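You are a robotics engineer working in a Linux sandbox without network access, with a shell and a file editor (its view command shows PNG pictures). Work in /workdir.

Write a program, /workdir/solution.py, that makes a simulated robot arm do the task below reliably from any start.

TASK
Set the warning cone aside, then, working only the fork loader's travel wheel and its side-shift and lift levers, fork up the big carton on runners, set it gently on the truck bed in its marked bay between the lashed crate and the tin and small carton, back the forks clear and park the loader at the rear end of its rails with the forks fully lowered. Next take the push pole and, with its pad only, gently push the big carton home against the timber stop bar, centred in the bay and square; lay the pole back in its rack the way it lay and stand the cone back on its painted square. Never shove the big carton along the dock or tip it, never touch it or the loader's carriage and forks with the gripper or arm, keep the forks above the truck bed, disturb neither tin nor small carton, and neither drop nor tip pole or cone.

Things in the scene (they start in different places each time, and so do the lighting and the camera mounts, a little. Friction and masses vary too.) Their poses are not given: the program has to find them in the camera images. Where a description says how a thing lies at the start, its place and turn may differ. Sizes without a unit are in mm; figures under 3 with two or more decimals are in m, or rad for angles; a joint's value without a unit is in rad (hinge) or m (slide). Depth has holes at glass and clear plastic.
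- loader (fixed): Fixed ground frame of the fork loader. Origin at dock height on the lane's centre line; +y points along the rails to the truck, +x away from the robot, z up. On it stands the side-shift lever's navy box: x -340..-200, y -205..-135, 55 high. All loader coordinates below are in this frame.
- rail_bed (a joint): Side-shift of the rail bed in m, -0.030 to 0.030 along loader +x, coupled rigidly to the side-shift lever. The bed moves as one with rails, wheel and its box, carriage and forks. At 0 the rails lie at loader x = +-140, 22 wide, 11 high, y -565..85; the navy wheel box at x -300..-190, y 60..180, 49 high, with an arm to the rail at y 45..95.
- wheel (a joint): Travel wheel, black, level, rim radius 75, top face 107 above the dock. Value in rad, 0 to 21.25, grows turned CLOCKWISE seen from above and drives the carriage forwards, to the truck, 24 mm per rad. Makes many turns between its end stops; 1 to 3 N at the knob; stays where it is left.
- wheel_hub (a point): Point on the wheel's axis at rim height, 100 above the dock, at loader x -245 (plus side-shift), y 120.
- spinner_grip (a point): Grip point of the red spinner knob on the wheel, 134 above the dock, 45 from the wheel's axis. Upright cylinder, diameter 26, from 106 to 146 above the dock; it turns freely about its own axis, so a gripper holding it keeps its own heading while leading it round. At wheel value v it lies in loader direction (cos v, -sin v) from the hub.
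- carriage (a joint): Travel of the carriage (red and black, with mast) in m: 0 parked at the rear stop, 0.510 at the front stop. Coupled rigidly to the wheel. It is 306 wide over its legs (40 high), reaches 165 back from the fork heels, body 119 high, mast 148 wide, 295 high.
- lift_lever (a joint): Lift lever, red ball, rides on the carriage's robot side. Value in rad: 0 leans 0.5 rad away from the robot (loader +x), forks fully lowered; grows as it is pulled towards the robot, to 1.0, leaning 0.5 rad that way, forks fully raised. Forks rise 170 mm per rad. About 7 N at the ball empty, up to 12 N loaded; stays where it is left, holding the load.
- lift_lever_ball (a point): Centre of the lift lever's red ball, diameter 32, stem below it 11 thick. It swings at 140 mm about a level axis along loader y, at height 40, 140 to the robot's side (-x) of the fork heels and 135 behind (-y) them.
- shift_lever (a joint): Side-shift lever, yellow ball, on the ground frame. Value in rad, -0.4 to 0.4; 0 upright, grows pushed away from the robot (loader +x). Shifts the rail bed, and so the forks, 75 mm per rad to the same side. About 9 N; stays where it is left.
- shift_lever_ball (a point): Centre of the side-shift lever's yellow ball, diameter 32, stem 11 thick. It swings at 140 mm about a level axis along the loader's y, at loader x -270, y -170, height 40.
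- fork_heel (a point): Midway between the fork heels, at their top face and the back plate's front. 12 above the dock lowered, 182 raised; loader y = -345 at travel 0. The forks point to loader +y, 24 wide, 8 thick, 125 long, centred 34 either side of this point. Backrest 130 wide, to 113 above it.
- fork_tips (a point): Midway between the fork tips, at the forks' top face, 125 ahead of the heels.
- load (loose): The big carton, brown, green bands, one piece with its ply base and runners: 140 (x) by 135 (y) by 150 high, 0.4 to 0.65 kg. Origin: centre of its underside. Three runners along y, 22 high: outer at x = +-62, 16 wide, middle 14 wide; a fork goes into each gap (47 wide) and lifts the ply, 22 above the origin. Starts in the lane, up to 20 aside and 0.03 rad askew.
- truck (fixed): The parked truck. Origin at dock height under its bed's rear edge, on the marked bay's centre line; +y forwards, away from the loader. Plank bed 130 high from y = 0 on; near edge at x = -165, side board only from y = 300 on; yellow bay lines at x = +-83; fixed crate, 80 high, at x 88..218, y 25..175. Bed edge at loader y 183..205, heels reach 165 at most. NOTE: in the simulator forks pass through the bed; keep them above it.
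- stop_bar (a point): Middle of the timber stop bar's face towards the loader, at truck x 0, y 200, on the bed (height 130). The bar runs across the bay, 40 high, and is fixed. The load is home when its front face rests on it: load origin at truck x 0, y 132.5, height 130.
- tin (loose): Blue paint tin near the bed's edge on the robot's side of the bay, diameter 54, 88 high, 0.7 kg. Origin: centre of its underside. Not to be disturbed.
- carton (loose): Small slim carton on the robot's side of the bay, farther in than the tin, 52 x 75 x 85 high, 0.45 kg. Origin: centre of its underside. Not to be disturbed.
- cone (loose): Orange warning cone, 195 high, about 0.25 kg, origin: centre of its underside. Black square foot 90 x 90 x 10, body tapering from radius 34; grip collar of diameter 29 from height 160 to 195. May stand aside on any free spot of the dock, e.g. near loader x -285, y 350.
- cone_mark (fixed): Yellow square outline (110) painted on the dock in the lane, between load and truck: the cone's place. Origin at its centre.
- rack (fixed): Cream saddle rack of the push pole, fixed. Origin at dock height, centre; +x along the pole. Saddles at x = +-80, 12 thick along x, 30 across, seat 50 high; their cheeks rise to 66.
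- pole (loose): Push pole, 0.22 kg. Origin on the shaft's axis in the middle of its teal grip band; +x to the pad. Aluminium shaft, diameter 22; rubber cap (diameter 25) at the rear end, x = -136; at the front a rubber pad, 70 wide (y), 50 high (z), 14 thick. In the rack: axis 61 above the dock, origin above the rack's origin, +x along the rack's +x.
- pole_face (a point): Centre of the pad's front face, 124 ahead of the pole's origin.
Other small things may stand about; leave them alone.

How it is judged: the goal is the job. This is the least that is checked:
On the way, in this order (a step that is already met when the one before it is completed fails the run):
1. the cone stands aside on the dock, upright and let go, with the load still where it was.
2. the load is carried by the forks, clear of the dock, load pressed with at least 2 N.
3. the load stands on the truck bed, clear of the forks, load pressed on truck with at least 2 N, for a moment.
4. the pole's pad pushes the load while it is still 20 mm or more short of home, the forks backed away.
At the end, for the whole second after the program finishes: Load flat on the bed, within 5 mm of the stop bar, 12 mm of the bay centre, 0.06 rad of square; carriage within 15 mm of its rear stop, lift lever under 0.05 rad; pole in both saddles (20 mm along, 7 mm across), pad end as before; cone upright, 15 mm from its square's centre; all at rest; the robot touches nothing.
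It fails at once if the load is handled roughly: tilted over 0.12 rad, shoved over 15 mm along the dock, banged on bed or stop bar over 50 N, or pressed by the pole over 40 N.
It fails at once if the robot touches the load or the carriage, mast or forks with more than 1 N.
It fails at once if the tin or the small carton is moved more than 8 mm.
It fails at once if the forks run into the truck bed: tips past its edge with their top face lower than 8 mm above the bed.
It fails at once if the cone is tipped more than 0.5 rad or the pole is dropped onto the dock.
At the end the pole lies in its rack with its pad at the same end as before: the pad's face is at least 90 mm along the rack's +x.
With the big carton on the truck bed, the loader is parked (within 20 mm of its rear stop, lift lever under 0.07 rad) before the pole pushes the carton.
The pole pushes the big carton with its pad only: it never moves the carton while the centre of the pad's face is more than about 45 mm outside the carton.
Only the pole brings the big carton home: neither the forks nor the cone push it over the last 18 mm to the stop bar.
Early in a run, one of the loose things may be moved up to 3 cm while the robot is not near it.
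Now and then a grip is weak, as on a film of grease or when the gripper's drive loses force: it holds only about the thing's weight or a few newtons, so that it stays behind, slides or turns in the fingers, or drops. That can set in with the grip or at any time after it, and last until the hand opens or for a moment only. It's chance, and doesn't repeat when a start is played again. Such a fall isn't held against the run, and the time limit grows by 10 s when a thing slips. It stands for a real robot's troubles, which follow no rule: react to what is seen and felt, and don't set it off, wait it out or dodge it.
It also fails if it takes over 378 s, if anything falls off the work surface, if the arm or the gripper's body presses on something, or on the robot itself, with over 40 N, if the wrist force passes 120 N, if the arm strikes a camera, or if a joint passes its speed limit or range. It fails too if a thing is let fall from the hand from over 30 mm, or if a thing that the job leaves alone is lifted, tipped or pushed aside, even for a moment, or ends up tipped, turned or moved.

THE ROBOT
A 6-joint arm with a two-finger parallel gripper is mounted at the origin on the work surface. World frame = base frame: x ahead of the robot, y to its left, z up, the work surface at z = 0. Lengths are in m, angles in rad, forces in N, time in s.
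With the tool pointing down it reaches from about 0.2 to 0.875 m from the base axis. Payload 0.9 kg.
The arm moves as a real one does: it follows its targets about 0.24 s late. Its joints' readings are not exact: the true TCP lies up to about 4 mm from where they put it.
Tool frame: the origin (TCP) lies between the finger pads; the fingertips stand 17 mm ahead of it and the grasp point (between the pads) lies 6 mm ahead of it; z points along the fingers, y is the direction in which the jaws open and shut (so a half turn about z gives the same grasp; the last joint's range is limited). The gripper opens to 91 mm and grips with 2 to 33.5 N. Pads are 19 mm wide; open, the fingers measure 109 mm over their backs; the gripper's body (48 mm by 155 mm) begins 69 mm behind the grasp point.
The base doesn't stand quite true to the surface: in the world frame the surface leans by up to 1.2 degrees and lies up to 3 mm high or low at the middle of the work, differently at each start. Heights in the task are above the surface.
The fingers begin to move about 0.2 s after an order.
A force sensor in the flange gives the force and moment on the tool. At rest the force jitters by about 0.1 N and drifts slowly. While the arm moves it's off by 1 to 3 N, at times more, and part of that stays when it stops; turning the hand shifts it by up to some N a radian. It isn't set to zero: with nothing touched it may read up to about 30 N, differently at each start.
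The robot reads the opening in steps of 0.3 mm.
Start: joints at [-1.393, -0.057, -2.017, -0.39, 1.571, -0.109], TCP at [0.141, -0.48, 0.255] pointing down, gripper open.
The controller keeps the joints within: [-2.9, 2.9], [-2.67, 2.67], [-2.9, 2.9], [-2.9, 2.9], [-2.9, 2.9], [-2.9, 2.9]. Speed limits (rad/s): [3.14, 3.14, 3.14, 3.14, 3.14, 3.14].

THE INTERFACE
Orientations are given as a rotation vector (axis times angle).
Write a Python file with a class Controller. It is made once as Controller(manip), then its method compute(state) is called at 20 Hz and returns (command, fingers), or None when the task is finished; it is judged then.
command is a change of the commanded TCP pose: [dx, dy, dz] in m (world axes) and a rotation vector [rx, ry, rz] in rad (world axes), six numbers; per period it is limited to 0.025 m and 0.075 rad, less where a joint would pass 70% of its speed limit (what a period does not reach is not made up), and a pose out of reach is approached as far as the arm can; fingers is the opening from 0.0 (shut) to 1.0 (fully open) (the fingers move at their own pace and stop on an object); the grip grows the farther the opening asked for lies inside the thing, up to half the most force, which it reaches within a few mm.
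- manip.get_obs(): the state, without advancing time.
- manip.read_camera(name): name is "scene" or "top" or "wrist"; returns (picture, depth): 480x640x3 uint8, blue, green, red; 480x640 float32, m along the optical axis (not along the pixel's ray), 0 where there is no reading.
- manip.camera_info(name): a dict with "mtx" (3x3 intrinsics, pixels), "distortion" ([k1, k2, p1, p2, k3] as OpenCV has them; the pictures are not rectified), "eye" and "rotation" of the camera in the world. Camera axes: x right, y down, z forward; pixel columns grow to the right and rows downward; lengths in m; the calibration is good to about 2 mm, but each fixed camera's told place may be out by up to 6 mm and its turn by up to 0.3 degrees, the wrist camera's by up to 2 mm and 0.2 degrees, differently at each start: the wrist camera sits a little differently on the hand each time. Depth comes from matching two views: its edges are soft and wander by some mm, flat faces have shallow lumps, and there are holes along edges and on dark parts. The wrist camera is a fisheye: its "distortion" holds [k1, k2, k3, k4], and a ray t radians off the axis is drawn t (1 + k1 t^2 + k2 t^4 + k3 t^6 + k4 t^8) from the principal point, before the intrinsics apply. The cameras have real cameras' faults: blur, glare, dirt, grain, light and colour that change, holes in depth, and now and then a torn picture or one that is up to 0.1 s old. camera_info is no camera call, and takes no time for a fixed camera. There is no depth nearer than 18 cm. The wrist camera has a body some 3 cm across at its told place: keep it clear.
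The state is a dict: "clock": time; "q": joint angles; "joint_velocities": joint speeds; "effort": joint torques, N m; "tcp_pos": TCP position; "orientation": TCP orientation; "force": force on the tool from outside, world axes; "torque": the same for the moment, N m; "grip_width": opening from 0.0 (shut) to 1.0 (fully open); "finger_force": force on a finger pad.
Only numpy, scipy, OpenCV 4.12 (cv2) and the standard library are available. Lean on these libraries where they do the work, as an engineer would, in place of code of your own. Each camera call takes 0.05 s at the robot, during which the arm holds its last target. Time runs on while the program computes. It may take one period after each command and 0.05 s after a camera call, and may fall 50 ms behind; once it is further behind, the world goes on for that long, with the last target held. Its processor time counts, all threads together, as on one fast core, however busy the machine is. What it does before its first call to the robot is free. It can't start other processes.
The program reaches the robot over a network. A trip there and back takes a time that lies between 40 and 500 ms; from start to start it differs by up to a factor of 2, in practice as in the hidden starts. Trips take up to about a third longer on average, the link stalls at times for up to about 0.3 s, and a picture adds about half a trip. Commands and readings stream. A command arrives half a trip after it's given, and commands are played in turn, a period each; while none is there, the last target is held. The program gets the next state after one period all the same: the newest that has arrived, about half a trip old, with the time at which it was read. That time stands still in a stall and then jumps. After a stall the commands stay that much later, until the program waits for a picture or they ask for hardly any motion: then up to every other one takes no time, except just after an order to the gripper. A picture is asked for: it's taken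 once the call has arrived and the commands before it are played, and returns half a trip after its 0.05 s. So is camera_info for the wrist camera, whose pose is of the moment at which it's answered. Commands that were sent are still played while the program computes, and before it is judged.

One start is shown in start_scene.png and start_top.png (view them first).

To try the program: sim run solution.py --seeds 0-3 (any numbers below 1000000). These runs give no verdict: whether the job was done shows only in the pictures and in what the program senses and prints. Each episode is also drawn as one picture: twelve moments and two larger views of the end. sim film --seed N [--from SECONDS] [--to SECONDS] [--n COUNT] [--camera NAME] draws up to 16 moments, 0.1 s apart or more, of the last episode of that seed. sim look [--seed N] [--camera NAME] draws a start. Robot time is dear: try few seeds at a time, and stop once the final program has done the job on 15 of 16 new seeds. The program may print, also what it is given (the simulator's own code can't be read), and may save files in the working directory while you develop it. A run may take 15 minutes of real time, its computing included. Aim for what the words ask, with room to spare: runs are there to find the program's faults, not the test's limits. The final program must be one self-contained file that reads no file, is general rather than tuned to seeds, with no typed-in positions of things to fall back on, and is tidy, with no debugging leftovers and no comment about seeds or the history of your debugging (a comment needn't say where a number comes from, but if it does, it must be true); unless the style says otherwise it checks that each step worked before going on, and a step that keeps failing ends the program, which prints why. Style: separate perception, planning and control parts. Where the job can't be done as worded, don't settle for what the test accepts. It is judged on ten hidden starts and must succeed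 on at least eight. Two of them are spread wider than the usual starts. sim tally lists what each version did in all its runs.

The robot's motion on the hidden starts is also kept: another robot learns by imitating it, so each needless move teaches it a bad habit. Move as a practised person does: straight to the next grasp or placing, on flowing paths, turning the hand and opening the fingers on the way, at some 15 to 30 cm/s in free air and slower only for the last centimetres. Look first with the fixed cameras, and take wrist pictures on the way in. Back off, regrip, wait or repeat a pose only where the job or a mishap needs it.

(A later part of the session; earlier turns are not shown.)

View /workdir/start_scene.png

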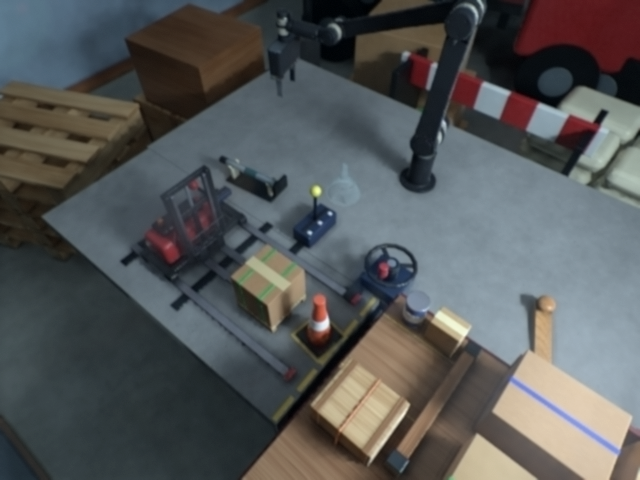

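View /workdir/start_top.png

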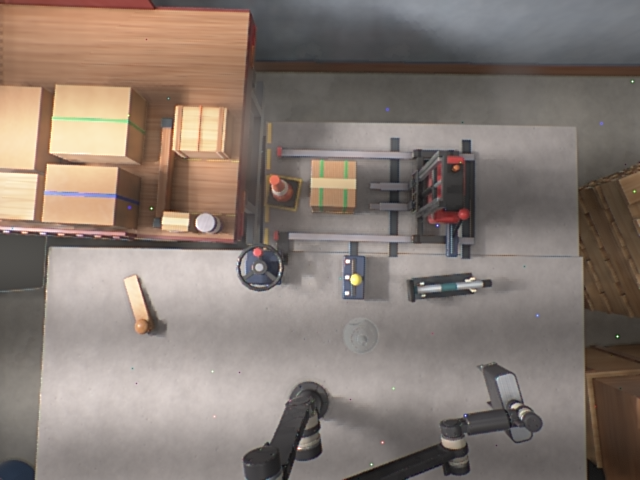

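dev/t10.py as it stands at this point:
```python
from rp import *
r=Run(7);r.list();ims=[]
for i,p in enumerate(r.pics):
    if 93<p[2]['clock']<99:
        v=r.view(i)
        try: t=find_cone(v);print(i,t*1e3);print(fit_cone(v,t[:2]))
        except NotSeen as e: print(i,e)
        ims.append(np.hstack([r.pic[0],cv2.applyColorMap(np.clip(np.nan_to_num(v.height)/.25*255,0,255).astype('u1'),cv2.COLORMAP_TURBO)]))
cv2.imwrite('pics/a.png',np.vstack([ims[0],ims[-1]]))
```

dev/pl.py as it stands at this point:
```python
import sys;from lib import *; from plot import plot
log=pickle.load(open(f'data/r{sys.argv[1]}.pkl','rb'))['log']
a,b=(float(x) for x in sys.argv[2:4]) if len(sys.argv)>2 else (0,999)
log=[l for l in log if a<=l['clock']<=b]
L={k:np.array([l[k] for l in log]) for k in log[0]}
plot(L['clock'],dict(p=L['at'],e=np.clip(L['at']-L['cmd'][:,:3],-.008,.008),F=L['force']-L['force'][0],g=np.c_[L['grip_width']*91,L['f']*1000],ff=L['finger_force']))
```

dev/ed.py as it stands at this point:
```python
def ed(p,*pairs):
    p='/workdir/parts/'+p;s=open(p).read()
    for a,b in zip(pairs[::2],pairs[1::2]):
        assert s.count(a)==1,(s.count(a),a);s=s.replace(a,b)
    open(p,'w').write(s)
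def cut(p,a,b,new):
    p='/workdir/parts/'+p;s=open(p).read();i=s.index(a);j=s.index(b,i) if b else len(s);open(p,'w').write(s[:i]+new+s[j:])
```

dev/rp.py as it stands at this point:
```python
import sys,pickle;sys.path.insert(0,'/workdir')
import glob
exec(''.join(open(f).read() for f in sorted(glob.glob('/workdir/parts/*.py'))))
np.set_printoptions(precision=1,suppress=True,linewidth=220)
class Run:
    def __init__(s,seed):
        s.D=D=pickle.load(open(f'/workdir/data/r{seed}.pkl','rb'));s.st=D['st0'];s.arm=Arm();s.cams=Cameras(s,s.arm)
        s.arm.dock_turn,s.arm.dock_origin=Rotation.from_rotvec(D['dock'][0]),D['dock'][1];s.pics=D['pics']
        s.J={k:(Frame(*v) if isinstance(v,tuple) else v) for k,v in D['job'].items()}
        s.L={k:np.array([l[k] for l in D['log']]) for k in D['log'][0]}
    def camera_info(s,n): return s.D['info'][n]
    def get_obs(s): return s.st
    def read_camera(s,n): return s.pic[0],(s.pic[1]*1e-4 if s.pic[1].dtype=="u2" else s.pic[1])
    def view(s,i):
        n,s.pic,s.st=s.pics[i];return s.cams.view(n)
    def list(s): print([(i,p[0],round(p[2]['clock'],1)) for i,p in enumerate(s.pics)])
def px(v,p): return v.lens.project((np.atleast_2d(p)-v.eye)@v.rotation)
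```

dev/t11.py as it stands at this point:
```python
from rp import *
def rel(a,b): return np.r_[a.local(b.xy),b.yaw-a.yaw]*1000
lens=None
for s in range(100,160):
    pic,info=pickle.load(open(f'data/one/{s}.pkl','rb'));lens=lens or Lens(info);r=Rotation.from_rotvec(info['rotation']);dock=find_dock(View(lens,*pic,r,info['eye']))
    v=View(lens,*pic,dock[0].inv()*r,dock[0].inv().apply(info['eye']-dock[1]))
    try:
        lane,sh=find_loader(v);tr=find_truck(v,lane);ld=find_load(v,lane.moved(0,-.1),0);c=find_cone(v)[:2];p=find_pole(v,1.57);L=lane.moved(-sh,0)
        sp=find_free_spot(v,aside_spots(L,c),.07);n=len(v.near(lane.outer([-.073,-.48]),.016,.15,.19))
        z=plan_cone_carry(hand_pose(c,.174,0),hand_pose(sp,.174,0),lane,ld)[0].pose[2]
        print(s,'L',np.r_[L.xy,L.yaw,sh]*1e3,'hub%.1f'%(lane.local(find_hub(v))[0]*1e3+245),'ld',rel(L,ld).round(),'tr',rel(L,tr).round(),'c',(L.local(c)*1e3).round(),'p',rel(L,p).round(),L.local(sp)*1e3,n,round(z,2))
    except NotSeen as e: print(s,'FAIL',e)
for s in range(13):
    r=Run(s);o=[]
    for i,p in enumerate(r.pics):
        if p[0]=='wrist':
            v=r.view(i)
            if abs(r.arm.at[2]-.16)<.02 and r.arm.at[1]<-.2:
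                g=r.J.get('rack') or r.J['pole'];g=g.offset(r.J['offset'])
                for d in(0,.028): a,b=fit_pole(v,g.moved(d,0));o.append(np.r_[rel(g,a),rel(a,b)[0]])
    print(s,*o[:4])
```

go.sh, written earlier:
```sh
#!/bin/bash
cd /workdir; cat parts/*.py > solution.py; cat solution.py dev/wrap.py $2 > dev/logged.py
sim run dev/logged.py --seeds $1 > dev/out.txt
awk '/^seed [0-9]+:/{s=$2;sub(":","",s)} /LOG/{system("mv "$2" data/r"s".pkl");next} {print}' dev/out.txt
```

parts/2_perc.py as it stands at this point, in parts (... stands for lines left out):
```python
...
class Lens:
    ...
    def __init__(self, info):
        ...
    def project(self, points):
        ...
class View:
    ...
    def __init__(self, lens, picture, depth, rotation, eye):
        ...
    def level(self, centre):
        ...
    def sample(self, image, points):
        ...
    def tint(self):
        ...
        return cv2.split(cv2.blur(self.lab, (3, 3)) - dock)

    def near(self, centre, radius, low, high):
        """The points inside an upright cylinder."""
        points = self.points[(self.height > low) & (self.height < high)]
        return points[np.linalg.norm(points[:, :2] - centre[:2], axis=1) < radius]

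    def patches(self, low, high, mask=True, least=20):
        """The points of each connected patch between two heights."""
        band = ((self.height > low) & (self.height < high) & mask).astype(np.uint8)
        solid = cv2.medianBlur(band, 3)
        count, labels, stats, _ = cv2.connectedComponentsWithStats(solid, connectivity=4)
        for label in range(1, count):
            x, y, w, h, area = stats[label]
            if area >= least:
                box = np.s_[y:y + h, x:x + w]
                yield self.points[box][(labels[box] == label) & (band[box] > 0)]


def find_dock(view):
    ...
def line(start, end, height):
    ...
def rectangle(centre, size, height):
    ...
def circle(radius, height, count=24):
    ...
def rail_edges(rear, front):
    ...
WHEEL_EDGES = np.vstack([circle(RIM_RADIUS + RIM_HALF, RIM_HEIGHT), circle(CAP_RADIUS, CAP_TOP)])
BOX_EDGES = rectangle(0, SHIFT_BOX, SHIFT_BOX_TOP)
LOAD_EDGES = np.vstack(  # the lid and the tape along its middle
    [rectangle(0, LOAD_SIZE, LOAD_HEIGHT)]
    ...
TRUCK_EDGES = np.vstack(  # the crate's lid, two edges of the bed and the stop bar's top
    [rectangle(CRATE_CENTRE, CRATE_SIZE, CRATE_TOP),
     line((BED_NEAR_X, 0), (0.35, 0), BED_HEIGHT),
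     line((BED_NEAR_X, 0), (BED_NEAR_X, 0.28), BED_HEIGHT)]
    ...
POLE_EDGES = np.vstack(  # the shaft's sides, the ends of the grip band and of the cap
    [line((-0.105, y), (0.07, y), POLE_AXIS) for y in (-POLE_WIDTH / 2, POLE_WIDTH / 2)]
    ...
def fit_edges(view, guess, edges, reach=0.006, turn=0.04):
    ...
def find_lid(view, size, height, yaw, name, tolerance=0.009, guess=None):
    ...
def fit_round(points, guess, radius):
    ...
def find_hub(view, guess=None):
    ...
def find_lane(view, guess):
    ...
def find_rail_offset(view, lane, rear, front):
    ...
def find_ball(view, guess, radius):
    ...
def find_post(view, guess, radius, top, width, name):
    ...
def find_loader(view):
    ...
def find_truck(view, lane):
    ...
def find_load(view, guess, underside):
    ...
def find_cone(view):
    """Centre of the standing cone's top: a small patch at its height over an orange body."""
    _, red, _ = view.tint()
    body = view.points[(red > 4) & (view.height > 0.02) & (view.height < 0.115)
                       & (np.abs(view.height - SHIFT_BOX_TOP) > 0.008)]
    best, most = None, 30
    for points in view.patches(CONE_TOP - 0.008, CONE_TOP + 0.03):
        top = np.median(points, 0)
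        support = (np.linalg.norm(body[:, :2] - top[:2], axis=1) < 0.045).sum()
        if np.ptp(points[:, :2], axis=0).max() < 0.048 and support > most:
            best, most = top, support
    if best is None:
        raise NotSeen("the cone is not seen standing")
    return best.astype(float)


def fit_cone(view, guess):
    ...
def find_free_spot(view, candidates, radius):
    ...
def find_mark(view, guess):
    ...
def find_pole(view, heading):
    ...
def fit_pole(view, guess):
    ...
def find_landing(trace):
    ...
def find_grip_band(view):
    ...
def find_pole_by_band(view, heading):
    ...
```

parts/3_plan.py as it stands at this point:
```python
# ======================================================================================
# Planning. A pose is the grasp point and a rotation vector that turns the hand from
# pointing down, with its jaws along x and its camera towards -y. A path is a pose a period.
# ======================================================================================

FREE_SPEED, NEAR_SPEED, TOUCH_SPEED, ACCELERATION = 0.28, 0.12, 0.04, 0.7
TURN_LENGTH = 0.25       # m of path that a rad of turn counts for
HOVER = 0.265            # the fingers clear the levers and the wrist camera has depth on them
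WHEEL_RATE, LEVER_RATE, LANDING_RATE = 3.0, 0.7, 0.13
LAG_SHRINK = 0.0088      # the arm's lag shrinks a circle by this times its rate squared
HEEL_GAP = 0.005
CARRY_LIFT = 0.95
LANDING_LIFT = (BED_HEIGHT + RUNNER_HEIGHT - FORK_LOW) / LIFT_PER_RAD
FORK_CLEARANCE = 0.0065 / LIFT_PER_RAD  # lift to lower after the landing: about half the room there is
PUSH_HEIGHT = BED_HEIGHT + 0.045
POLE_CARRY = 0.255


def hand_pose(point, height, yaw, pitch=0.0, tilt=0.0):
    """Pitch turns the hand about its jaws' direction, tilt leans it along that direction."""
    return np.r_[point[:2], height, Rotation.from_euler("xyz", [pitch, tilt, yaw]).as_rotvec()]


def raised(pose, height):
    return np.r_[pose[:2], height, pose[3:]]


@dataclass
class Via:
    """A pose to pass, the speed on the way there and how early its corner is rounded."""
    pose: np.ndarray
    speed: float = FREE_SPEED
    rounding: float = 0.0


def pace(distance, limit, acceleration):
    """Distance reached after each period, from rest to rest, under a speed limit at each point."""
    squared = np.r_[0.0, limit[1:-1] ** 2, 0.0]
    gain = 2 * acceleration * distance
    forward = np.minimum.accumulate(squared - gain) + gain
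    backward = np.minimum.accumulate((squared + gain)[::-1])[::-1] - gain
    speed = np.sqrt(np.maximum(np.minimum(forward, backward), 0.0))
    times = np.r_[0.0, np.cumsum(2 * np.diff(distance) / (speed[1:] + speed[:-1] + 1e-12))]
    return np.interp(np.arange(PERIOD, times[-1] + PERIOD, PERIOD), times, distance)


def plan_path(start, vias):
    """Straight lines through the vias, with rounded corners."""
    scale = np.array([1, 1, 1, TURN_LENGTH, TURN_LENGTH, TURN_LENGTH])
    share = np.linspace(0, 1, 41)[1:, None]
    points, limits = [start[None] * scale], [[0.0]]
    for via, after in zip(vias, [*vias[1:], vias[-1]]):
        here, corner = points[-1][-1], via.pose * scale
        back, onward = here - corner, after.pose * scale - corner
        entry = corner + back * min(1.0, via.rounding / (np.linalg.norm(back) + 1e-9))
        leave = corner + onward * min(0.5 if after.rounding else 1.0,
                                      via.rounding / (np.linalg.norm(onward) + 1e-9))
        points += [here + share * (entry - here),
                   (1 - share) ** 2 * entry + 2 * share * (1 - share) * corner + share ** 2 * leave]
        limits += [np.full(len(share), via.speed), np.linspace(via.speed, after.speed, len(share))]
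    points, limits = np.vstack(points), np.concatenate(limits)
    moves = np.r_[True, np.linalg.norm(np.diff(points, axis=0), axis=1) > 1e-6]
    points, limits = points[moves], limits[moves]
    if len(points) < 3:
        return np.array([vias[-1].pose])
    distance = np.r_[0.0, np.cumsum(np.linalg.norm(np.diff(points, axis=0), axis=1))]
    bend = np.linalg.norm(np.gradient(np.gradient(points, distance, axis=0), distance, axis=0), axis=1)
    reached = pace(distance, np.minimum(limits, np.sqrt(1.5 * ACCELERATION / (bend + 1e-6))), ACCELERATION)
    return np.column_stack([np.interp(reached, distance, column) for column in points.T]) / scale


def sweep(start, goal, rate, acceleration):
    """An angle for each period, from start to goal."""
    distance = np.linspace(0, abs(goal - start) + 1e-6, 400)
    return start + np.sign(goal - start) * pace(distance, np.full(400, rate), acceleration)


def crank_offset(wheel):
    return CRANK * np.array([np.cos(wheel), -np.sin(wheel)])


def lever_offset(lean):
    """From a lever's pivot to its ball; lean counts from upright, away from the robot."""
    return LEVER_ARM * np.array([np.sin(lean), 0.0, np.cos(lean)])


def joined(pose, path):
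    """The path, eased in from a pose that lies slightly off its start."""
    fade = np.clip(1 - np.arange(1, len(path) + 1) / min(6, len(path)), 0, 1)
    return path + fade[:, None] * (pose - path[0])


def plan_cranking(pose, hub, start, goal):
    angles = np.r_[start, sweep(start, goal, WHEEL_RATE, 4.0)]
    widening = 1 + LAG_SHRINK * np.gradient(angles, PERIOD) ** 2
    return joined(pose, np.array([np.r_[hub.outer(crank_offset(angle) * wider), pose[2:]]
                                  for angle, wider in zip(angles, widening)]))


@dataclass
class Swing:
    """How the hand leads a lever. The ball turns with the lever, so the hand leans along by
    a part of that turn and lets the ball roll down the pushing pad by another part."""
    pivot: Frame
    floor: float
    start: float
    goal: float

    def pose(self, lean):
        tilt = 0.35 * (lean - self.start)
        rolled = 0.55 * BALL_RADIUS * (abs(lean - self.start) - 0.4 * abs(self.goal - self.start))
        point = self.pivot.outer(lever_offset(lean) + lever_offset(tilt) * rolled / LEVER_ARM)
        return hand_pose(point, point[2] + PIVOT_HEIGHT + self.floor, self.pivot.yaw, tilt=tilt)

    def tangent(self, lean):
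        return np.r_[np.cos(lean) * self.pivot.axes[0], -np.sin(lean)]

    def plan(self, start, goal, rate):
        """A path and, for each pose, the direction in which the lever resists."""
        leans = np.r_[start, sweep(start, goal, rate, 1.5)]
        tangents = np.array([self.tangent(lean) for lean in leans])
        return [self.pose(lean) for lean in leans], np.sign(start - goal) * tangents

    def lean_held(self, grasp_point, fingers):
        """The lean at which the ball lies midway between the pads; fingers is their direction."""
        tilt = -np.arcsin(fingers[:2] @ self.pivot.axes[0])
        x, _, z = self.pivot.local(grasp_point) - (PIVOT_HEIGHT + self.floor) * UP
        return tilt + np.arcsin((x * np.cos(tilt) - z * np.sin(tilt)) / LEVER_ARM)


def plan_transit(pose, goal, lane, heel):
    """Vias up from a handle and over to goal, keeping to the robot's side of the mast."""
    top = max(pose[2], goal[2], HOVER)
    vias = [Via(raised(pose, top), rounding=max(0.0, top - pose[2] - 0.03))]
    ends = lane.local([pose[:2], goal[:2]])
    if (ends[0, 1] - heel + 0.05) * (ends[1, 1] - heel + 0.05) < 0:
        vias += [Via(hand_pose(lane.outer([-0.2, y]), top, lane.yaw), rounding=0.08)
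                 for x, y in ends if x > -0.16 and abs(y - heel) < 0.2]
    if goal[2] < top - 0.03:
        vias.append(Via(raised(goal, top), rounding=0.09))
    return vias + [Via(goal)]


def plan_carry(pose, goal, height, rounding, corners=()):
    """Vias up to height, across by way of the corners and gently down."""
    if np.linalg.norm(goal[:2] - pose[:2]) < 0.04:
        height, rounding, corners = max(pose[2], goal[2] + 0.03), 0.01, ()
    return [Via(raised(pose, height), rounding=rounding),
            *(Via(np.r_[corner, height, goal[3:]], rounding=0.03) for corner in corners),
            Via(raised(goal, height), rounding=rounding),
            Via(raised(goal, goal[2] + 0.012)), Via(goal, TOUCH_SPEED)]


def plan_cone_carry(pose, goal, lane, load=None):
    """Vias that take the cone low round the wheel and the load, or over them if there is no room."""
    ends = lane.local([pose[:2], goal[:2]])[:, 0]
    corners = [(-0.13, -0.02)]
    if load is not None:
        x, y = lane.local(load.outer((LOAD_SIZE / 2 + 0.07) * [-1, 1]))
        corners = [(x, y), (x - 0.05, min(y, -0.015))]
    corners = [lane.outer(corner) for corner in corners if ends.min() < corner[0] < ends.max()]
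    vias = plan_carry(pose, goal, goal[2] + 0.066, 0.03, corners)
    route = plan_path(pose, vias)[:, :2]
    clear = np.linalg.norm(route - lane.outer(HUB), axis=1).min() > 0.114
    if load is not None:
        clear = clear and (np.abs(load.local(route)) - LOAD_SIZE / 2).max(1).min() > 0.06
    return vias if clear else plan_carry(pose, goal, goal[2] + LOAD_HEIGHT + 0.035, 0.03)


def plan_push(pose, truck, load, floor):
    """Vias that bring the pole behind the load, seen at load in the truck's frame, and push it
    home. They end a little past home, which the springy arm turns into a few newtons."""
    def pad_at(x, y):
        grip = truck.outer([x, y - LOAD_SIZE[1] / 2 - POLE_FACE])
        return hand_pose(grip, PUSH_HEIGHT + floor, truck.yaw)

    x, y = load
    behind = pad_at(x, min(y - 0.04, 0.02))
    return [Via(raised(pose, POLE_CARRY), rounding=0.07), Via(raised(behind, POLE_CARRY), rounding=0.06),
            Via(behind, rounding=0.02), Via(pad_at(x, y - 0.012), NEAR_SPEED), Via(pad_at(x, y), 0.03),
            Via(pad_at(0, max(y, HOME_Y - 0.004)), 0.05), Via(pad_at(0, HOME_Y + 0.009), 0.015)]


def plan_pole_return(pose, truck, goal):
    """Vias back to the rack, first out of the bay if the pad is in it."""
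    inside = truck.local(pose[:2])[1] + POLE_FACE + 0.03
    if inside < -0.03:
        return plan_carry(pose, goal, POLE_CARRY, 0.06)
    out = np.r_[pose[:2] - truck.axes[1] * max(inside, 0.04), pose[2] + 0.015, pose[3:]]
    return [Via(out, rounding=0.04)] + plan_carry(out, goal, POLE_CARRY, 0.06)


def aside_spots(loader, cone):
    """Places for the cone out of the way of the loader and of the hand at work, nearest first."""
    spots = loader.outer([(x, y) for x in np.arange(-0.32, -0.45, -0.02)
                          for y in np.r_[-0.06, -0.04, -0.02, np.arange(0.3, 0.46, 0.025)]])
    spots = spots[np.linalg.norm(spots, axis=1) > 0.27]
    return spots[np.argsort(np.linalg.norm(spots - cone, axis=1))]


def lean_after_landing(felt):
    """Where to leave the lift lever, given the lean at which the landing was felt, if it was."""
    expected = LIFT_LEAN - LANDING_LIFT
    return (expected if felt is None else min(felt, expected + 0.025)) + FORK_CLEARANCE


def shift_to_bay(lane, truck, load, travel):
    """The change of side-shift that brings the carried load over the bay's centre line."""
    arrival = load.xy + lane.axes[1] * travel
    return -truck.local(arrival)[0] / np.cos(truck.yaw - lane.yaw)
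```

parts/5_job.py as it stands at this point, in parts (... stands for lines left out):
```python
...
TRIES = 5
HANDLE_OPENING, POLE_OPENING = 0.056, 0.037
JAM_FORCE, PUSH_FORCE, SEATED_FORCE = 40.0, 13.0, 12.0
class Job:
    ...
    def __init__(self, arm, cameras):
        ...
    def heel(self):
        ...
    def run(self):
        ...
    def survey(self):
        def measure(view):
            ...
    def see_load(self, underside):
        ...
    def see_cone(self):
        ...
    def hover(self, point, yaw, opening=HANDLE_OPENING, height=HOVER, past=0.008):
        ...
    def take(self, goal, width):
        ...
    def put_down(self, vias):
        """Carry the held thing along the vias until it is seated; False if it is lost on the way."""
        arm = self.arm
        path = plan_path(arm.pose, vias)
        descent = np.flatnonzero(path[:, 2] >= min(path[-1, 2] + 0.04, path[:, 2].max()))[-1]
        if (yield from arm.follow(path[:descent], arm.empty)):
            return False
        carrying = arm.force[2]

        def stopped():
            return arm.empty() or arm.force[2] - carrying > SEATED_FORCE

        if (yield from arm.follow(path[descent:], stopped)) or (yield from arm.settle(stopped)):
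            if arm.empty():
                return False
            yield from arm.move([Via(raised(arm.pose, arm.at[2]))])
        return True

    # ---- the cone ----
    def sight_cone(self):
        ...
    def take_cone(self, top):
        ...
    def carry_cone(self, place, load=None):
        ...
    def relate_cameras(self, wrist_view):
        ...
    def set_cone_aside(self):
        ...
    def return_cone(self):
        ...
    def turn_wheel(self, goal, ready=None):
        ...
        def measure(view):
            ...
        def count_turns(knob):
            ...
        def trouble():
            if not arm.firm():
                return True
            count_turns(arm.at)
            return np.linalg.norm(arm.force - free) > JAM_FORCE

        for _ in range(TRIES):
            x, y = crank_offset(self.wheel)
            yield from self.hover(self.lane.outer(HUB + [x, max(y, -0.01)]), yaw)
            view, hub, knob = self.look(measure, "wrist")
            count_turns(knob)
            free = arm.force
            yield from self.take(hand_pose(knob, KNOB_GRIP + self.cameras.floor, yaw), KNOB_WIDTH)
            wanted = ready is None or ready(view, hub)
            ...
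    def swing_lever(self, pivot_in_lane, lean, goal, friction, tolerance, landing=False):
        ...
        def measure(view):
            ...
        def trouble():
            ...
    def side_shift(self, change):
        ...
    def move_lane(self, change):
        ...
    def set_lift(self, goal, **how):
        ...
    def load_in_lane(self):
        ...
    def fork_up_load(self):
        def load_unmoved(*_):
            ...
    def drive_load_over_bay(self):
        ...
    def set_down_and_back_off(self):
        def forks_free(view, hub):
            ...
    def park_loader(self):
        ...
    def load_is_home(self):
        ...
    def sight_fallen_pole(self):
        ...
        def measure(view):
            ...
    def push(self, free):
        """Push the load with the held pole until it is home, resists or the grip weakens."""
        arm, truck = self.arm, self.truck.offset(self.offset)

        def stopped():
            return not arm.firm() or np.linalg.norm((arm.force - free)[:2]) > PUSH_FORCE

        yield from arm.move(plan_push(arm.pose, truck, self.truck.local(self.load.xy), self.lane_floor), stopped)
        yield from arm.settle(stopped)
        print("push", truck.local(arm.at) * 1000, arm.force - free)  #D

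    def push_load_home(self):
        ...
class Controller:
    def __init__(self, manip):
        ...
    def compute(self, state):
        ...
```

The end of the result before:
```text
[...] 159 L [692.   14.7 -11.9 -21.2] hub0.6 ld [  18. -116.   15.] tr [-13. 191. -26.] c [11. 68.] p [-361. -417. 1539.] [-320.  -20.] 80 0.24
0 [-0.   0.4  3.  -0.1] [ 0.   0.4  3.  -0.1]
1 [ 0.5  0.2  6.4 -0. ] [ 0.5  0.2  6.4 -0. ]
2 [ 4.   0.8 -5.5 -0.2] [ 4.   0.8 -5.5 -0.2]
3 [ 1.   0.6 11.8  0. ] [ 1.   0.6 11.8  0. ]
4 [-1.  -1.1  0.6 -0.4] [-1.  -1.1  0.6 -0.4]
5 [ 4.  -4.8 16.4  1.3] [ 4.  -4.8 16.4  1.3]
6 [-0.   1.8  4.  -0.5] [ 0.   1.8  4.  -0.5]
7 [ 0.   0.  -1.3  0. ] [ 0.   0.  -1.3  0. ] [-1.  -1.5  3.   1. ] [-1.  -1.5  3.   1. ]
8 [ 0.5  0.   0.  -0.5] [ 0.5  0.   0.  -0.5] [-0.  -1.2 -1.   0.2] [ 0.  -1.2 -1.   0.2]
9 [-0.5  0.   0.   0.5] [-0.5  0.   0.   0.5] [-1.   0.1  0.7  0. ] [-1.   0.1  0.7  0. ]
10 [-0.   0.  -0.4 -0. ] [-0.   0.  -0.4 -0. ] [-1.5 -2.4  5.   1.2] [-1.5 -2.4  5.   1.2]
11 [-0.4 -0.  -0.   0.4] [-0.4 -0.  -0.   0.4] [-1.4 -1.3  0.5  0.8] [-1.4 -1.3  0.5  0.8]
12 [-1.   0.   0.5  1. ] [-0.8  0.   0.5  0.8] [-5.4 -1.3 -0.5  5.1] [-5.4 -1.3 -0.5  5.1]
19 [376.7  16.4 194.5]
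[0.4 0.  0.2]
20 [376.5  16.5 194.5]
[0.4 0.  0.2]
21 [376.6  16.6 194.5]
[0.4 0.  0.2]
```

```bash
cd /workdir; sed -i 's/POLE_OPENING = 0.056, 0.040/POLE_OPENING = 0.056, 0.037/' parts/5_job.py
cat > dev/tam.py <<'E'
_done={}
def _tamper(s,st,o):
    a=s.arm;j=s.job
    if j.lane is None or a.opening>0: return o
    x,y,z=j.lane.local(a.pose[:3]);w=a.held_width
    ev=dict(cone=w==.029 and x<-.09 and j.wheel<1 and st['clock']<30, knob=w==.026 and j.wheel>13, lever=w==.032 and y<-.22 and x<-.13,
            pole=w==.022 and y>POLE_Y, cone2=w==.029 and x>-.2 and st['clock']>60)
    for k,c in ev.items():
        if c and k not in _done and k in WHICH: _done[k]=5;print('TAMPER',k)
    for k in _done:
        if _done[k]>0: _done[k]-=1;return o[0],(w+(.003 if k not in('lever',) else .03))/.091
    return o
E
(cat dev/tam.py; echo "POLE_Y=-.3;WHICH='cone knob lever pole cone2'.split()") > dev/ta.py; dev/go.sh 13 dev/ta.py;(cat dev/tam.py; echo "POLE_Y=.08;WHICH=['pole']") > dev/ta.py; dev/go.sh 14 dev/ta.py | tail -22
```

```text
seed 13: ran (23.2 s, 0.28 s of it while the program computed)
  peaks (forces smoothed over 0.04 s; joint_speed as a share of its limit): {'wrist_N': 3.14, 'joint_speed': 0.24}
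  printed:
    6.5 offset [-5.5 -1.5] -0.005 cone [-20.3  70.8] mark [-22.3  72.8]
    8.3 TAMPER cone
    9.2 The cone slipped.
    20.4 Stopped: the wrist camera does not find the cone.
seed 13 drawn, picture: /workdir/pics/film_88_13.png
1 run
    77.6 parked at -5.797
    77.6 on truck [ 1.5 40.3] 0.027
    80.6 pole [0.1 0. ] 0.0
    86.7 TAMPER pole
    87.3 push [   1.  -119.   171.5] [-0.5  0.4 -1.8]
    87.7 The pole slipped.
    92.0 on truck [ 3.2 77.4] -0.003
    97.1 fallen [68.2 55.3] 1.39 0.013 0.0
    102.4 push [   4.  -129.6  172.6] [ -4.1 -12.4   2.5]
    107.0 on truck [ 3.5 77.4] 0.001
    109.9 pole [-3.  -0.6] -0.006
    116.1 push [   4.7 -126.6  172.7] [ -4.5 -13.1   2.3]
    120.8 on truck [ 3.4 77.4] -0.002
    123.7 pole [-2.  -2.3] 0.005
    131.4 push [  1.3 -64.6 171.2] [ -3.4 -12.8  -0.2]
    136.1 on truck [  0.  131.3] 0.014
    139.1 pole [-1.5 -0.1] 0.006
    142.2 cone off [-312.9 -104.1] 0.194
    149.0 cone off [0.2 1.6] 0.194
    149.0 The job is done.
seed 14 drawn, picture: /workdir/pics/film_89_14.png
1 run
```

```bash
cd /workdir; sed -i 's/r=Run(7)/r=Run(13)/; s/93<p\[2\]\[.clock.\]<99/9<p[2]["clock"]<14/' dev/t10.py; python3 dev/t10.py; sim film --seed 14 --from 86 --to 108 --n 12; python3 dev/pl.py 14 82 133
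```

View /workdir/pics/a.png

View /workdir/pics/p.png

```text
[(0, 'top', 0.4), (1, 'top', 0.8), (2, 'wrist', 5.5), (3, 'top', 6.8), (4, 'wrist', 11.6), (5, 'wrist', 11.9), (6, 'wrist', 12.2), (7, 'top', 12.4), (8, 'scene', 12.7), (9, 'wrist', 14.9), (10, 'wrist', 15.2), (11, 'wrist', 15.4), (12, 'top', 15.7), (13, 'scene', 15.9), (14, 'wrist', 17.0), (15, 'wrist', 17.2), (16, 'wrist', 17.5), (17, 'top', 17.8), (18, 'scene', 18.0), (19, 'wrist', 18.8), (20, 'wrist', 19.1), (21, 'wrist', 19.4), (22, 'top', 19.6), (23, 'scene', 19.9), (24, 'wrist', 20.6), (25, 'wrist', 20.9), (26, 'wrist', 21.2), (27, 'top', 21.4), (28, 'scene', 21.8)]
4 the cone is not seen standing
5 the cone is not seen standing
6 the cone is not seen standing
7 the cone is not seen standing
8 [ 447.4 -133.8  190.9]
[ 0.4 -0.1  0.2]
picture: /workdir/pics/part_1_14.png
```

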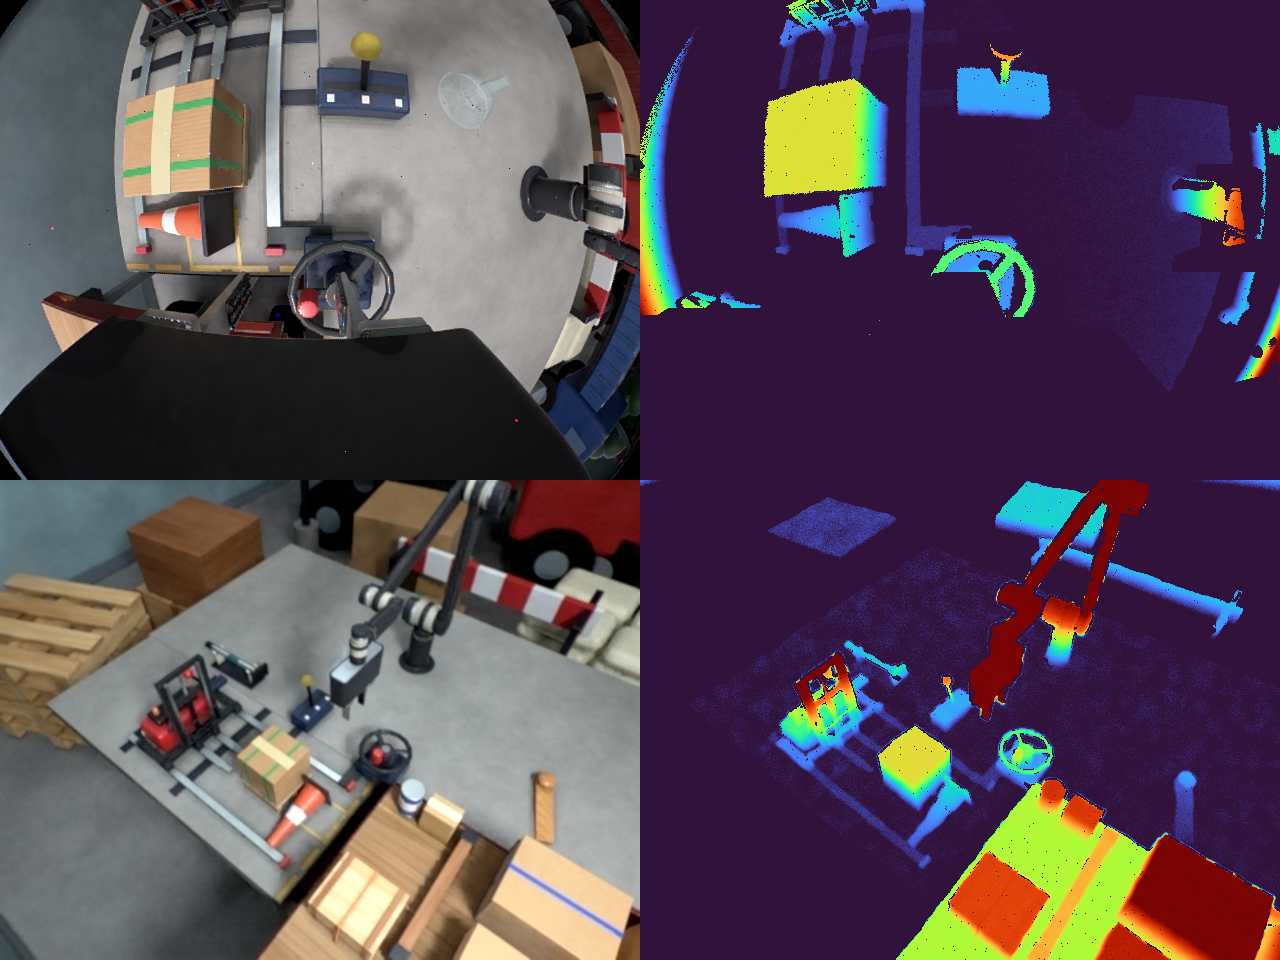

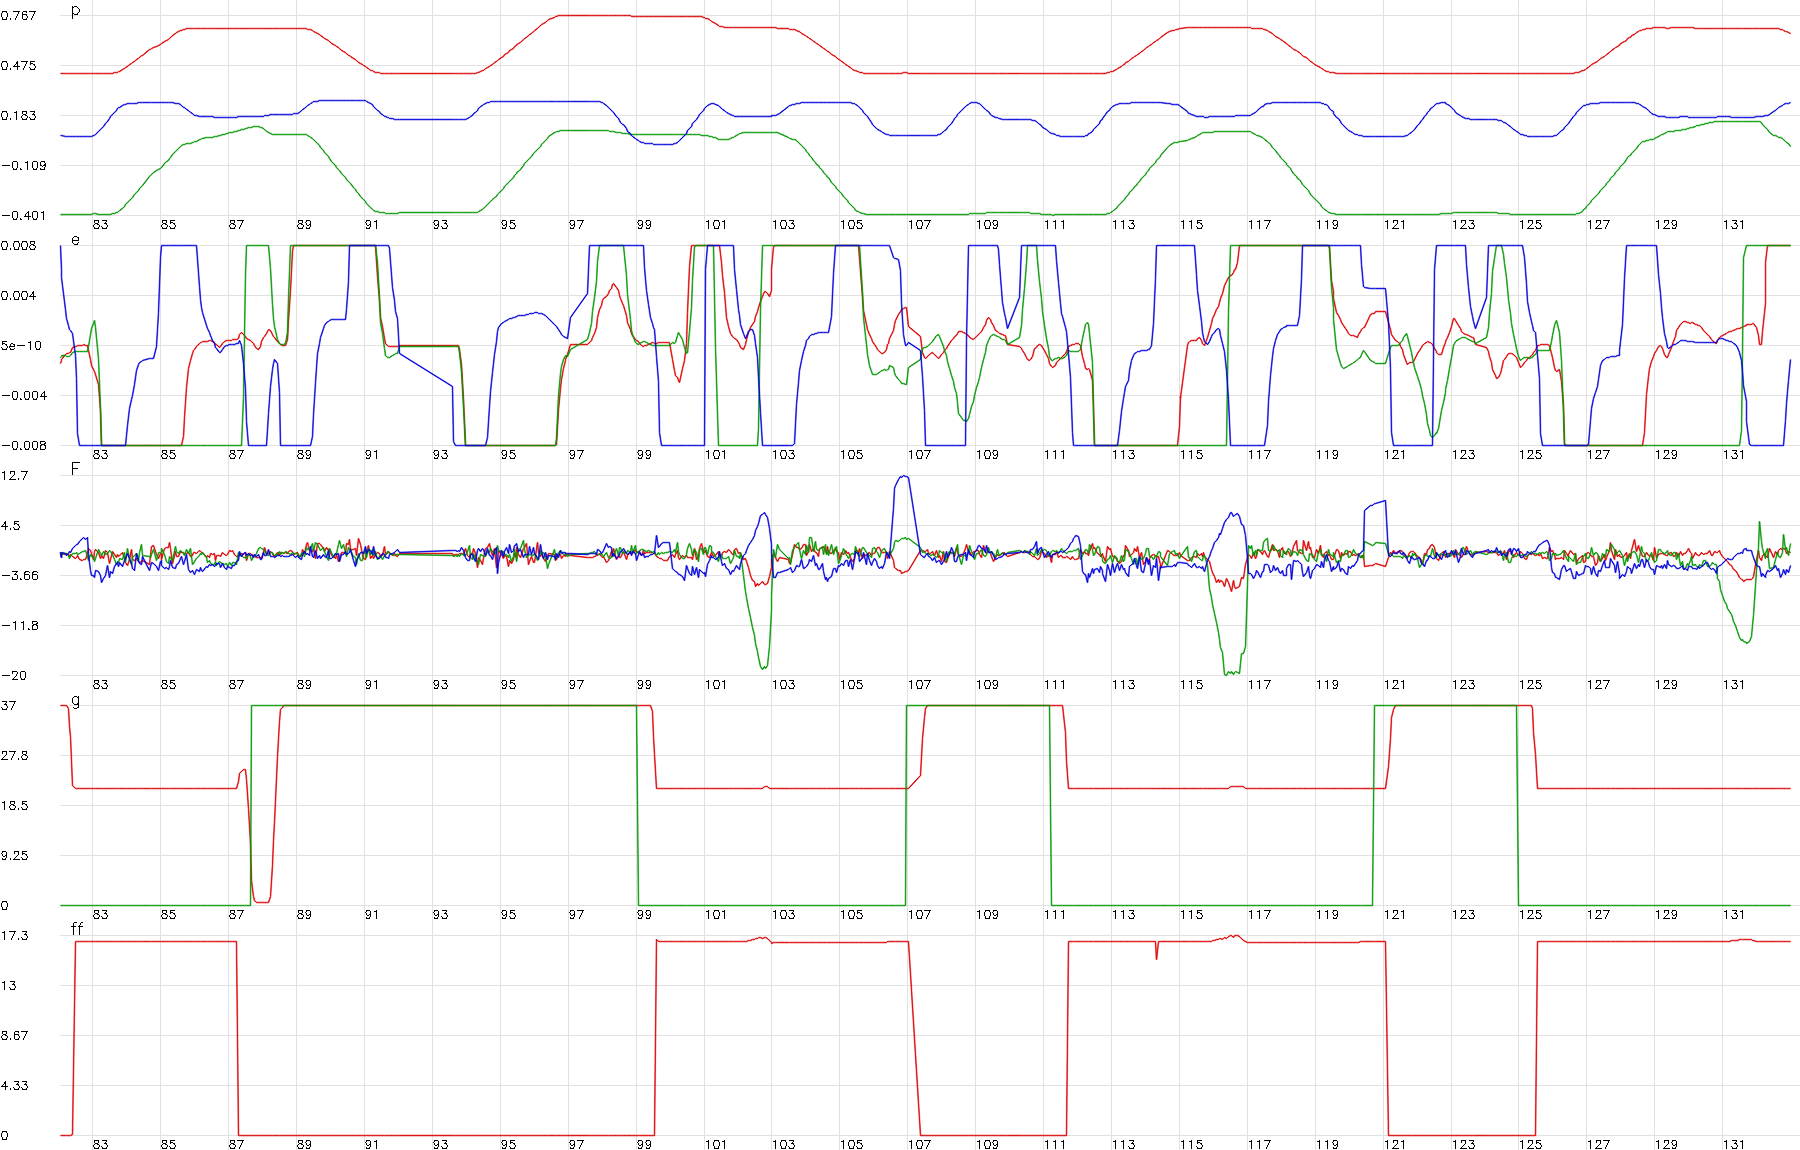

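```bash
cd /workdir/dev; python3 - <<'E'
from ed import *
cut('2_perc.py','    _, red, _ = view.tint()','    if best is None','''    low = (view.height > 0.02) & (view.height < 0.095)
    places, orange = view.points[low][:, :2], view.tint()[1][low] > 4
    best, most = None, 30
    for points in view.patches(CONE_TOP - 0.008, CONE_TOP + 0.03):
        top = np.median(points, 0)
        body = orange[np.linalg.norm(places - top[:2], axis=1) < 0.042]
        if np.ptp(points[:, :2], axis=0).max() < 0.048 and body.sum() > max(most, 0.4 * len(body)):
            best, most = top, body.sum()
''')
ed('2_perc.py',"high, mask=True, least","high, least"," & mask)",")")
ed('3_plan.py','''def plan_push(''','''def plan_pole_lift(pose, truck):
    """Vias that raise the held pole, first drawing its pad back if that is at the truck."""
    too_far = truck.local(pose[:2])[1] + POLE_FACE + 0.045
    if too_far <= 0:
        return [Via(raised(pose, POLE_CARRY), rounding=0.07)]
    out = np.r_[pose[:2] - truck.axes[1] * too_far, pose[2] + 0.02, pose[3:]]
    return [Via(out, rounding=0.03), Via(raised(out, POLE_CARRY), rounding=0.06)]


def plan_push(''','''    return [Via(raised(pose, POLE_CARRY), rounding=0.07), Via(raised(behind''','''    return [*plan_pole_lift(pose, truck), Via(raised(behind''',
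"    corners = [(-0.13, -0.02)]\n","    corners, lift = [(-0.13, -0.02)], 0.05\n","        corners = [(x, y), (x - 0.05, min(y, -0.015))]","        corners, lift = [(x, y), (x - 0.05, min(y, -0.015))], 0.066","goal[2] + 0.066, 0.03","goal[2] + lift, 0.03")
cut('3_plan.py','def plan_pole_return','def aside_spots','''def plan_pole_return(pose, truck, goal):
    """Vias back into the rack from wherever the pole has got to."""
    if np.linalg.norm(goal[:2] - pose[:2]) < SHORT_HOP:
        return plan_carry(pose, goal, POLE_CARRY, 0.06)
    return plan_pole_lift(pose, truck) + plan_carry(pose, goal, POLE_CARRY, 0.06)[1:]


''')
ed('3_plan.py',"pose[:2]) < 0.04:","pose[:2]) < SHORT_HOP:","POLE_CARRY = 0.255","POLE_CARRY = 0.255\nSHORT_HOP = 0.04         # a thing moved less far than this is only just lifted")
ed('5_job.py',"ready is None or","ready is None or","        yield from arm.settle(stopped)\n        print(\"push\"","        yield from arm.settle(stopped)\n        print(\"push\"")
E
cd ..; cat > dev/t12.py <<'E'
from rp import *
for s in range(15):
    r=Run(s);L=r.L;m=np.flatnonzero((abs(L['grip_width']*91-22)<1)&(L['finger_force']>10))
    if len(m): k=m[L['at'][m,2]>.2];print(s,(L['torque'][k].mean(0)-L['torque'][m[0]-40:m[0]-8].mean(0))[0]/2.16*1e3,end=' ')
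    o=''
    for i,p in enumerate(r.pics):
        try: c=r.J['lane'].local(find_cone(r.view(i)));o+=p[0][0] if -.08<c[1]<.11 else '!'
        except NotSeen:o+='.'
    print(o)
E
python3 dev/t12.py; python3 dev/t11.py | grep -c FAIL
(cat dev/tam.py; echo "POLE_Y=-.3;WHICH='knob lever pole cone2'.split()") > dev/ta.py; dev/go.sh 13 dev/ta.py
```

```text
0 -21.60065054765984 tttw....tw!t.twww.tt...tww
1 -18.792520524805056 tttw....tw!t.twww.t...twww
2 -26.685296360867323 tttw.w....tw!t.twww.t...tww
3 -15.713560715139188 tttw....tw!t.twww.t...tww
4 -24.09911552928917 tttw....tw!t.twww.t...tww
5 -25.808543320252834 tttw....tw.t!twww.t...tww
6 -23.08808407653585 tttw...w!t.twww!t...twwww
7 -18.14028468596413 ttw..wt!t!twww!t.t.!!!t!!!t!!!w
8 -22.78512738785073 ttw.w..twt!t.twww.t.t.ww
9 -24.73742833715437 ttw.!.twt.!.twww.t.!.ww
10 -30.11165078253713 ttw...twt!twww.t.t.ww
11 -18.28006696069229 ttw..!twt!t!twww!t.t.t.!w
12 -17.588472547274062 ttw...twt.t.twww.t.t.ww
ttw..........................
14 -26.699712199592533 ttw...twt.t.twww.t....tt.t.t.t.ww
0
seed 13: ran (123.62 s, 0.6 s of it while the program computed)
  peaks (forces smoothed over 0.04 s; joint_speed as a share of its limit): {'wrist_N': 35.32, 'joint_speed': 0.31}
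  printed:
    6.5 offset [-4.9 -1.3] -0.005 cone [-20.6  70.3] mark [-22.6  72.3]
    11.1 lane corr [0.2 0.3] load [-26.8 -87.5] -0.031
    17.0 lever 0.139/0.139 -> -0.218 err 0.011 12.215 [11.3 -2.9  5.1]
    17.3 lane corr [ 0.  -0.5] load [ -0.7 -86.9] -0.026
    26.4 wheel 7.616 7.631
    32.8 TAMPER lever
    34.0 lever 0.500/0.500 -> -0.450 err 0.282 12.388 [10.8  0.4  6.2]
    34.3 A lever slipped or missed its goal.
    39.8 lever -0.168/-0.172 -> -0.450 err 0.009 12.708 [ 9.5 -0.8  9.6]
    40.1 carried [ -0.5 -87.7] to bay 27.057
    45.9 lever -0.209/-0.209 -> 0.152 err 0.003 11.783 [-11.3  -1.    3.9]
    46.2 carried [ -1.2 -87.6] to bay 0.392
    53.7 TAMPER knob
    54.1 wheel 14.127 21.2
    54.1 The wheel's knob slipped or stuck.
    61.6 wheel 21.192 21.2
    67.6 lever -0.441/-0.437 -> -0.291 err -0.004 11.654 [-13.4  -0.2   4.2]
    67.6 landed at -1433.0 clear -1580.148
    71.5 fork top 148.739 wheel 21.213
    80.5 wheel 0.045 0.0
    88.6 lever -0.304/-0.304 -> 0.500 err -0.003 12.87 [-9.2  0.8  9.9]
    88.9 parked at 1.213
    88.9 on truck [-0.3 33.2] -0.052
    91.7 pole [-0.4 -0. ] 0.0
    95.1 TAMPER pole
    95.8 push [-172.3 -513.2  255.8] [ 0.8  0.8 -1.4]
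    96.1 The pole slipped.
    99.9 on truck [-0.4 33.2] -0.053
    103.5 fallen [-222.1 -272.7] 1.8 0.058 0.33
    112.2 push [  2.9 -68.7 172. ] [ -5.3 -12.5   4.6]
    116.8 on truck [-0.3 33.2] -0.052
    119.6 on truck [-0.2 33. ] -0.052
    119.6 Stopped: the pole is not seen.
seed 13 drawn, picture: /workdir/pics/film_90_13.png
1 run
```

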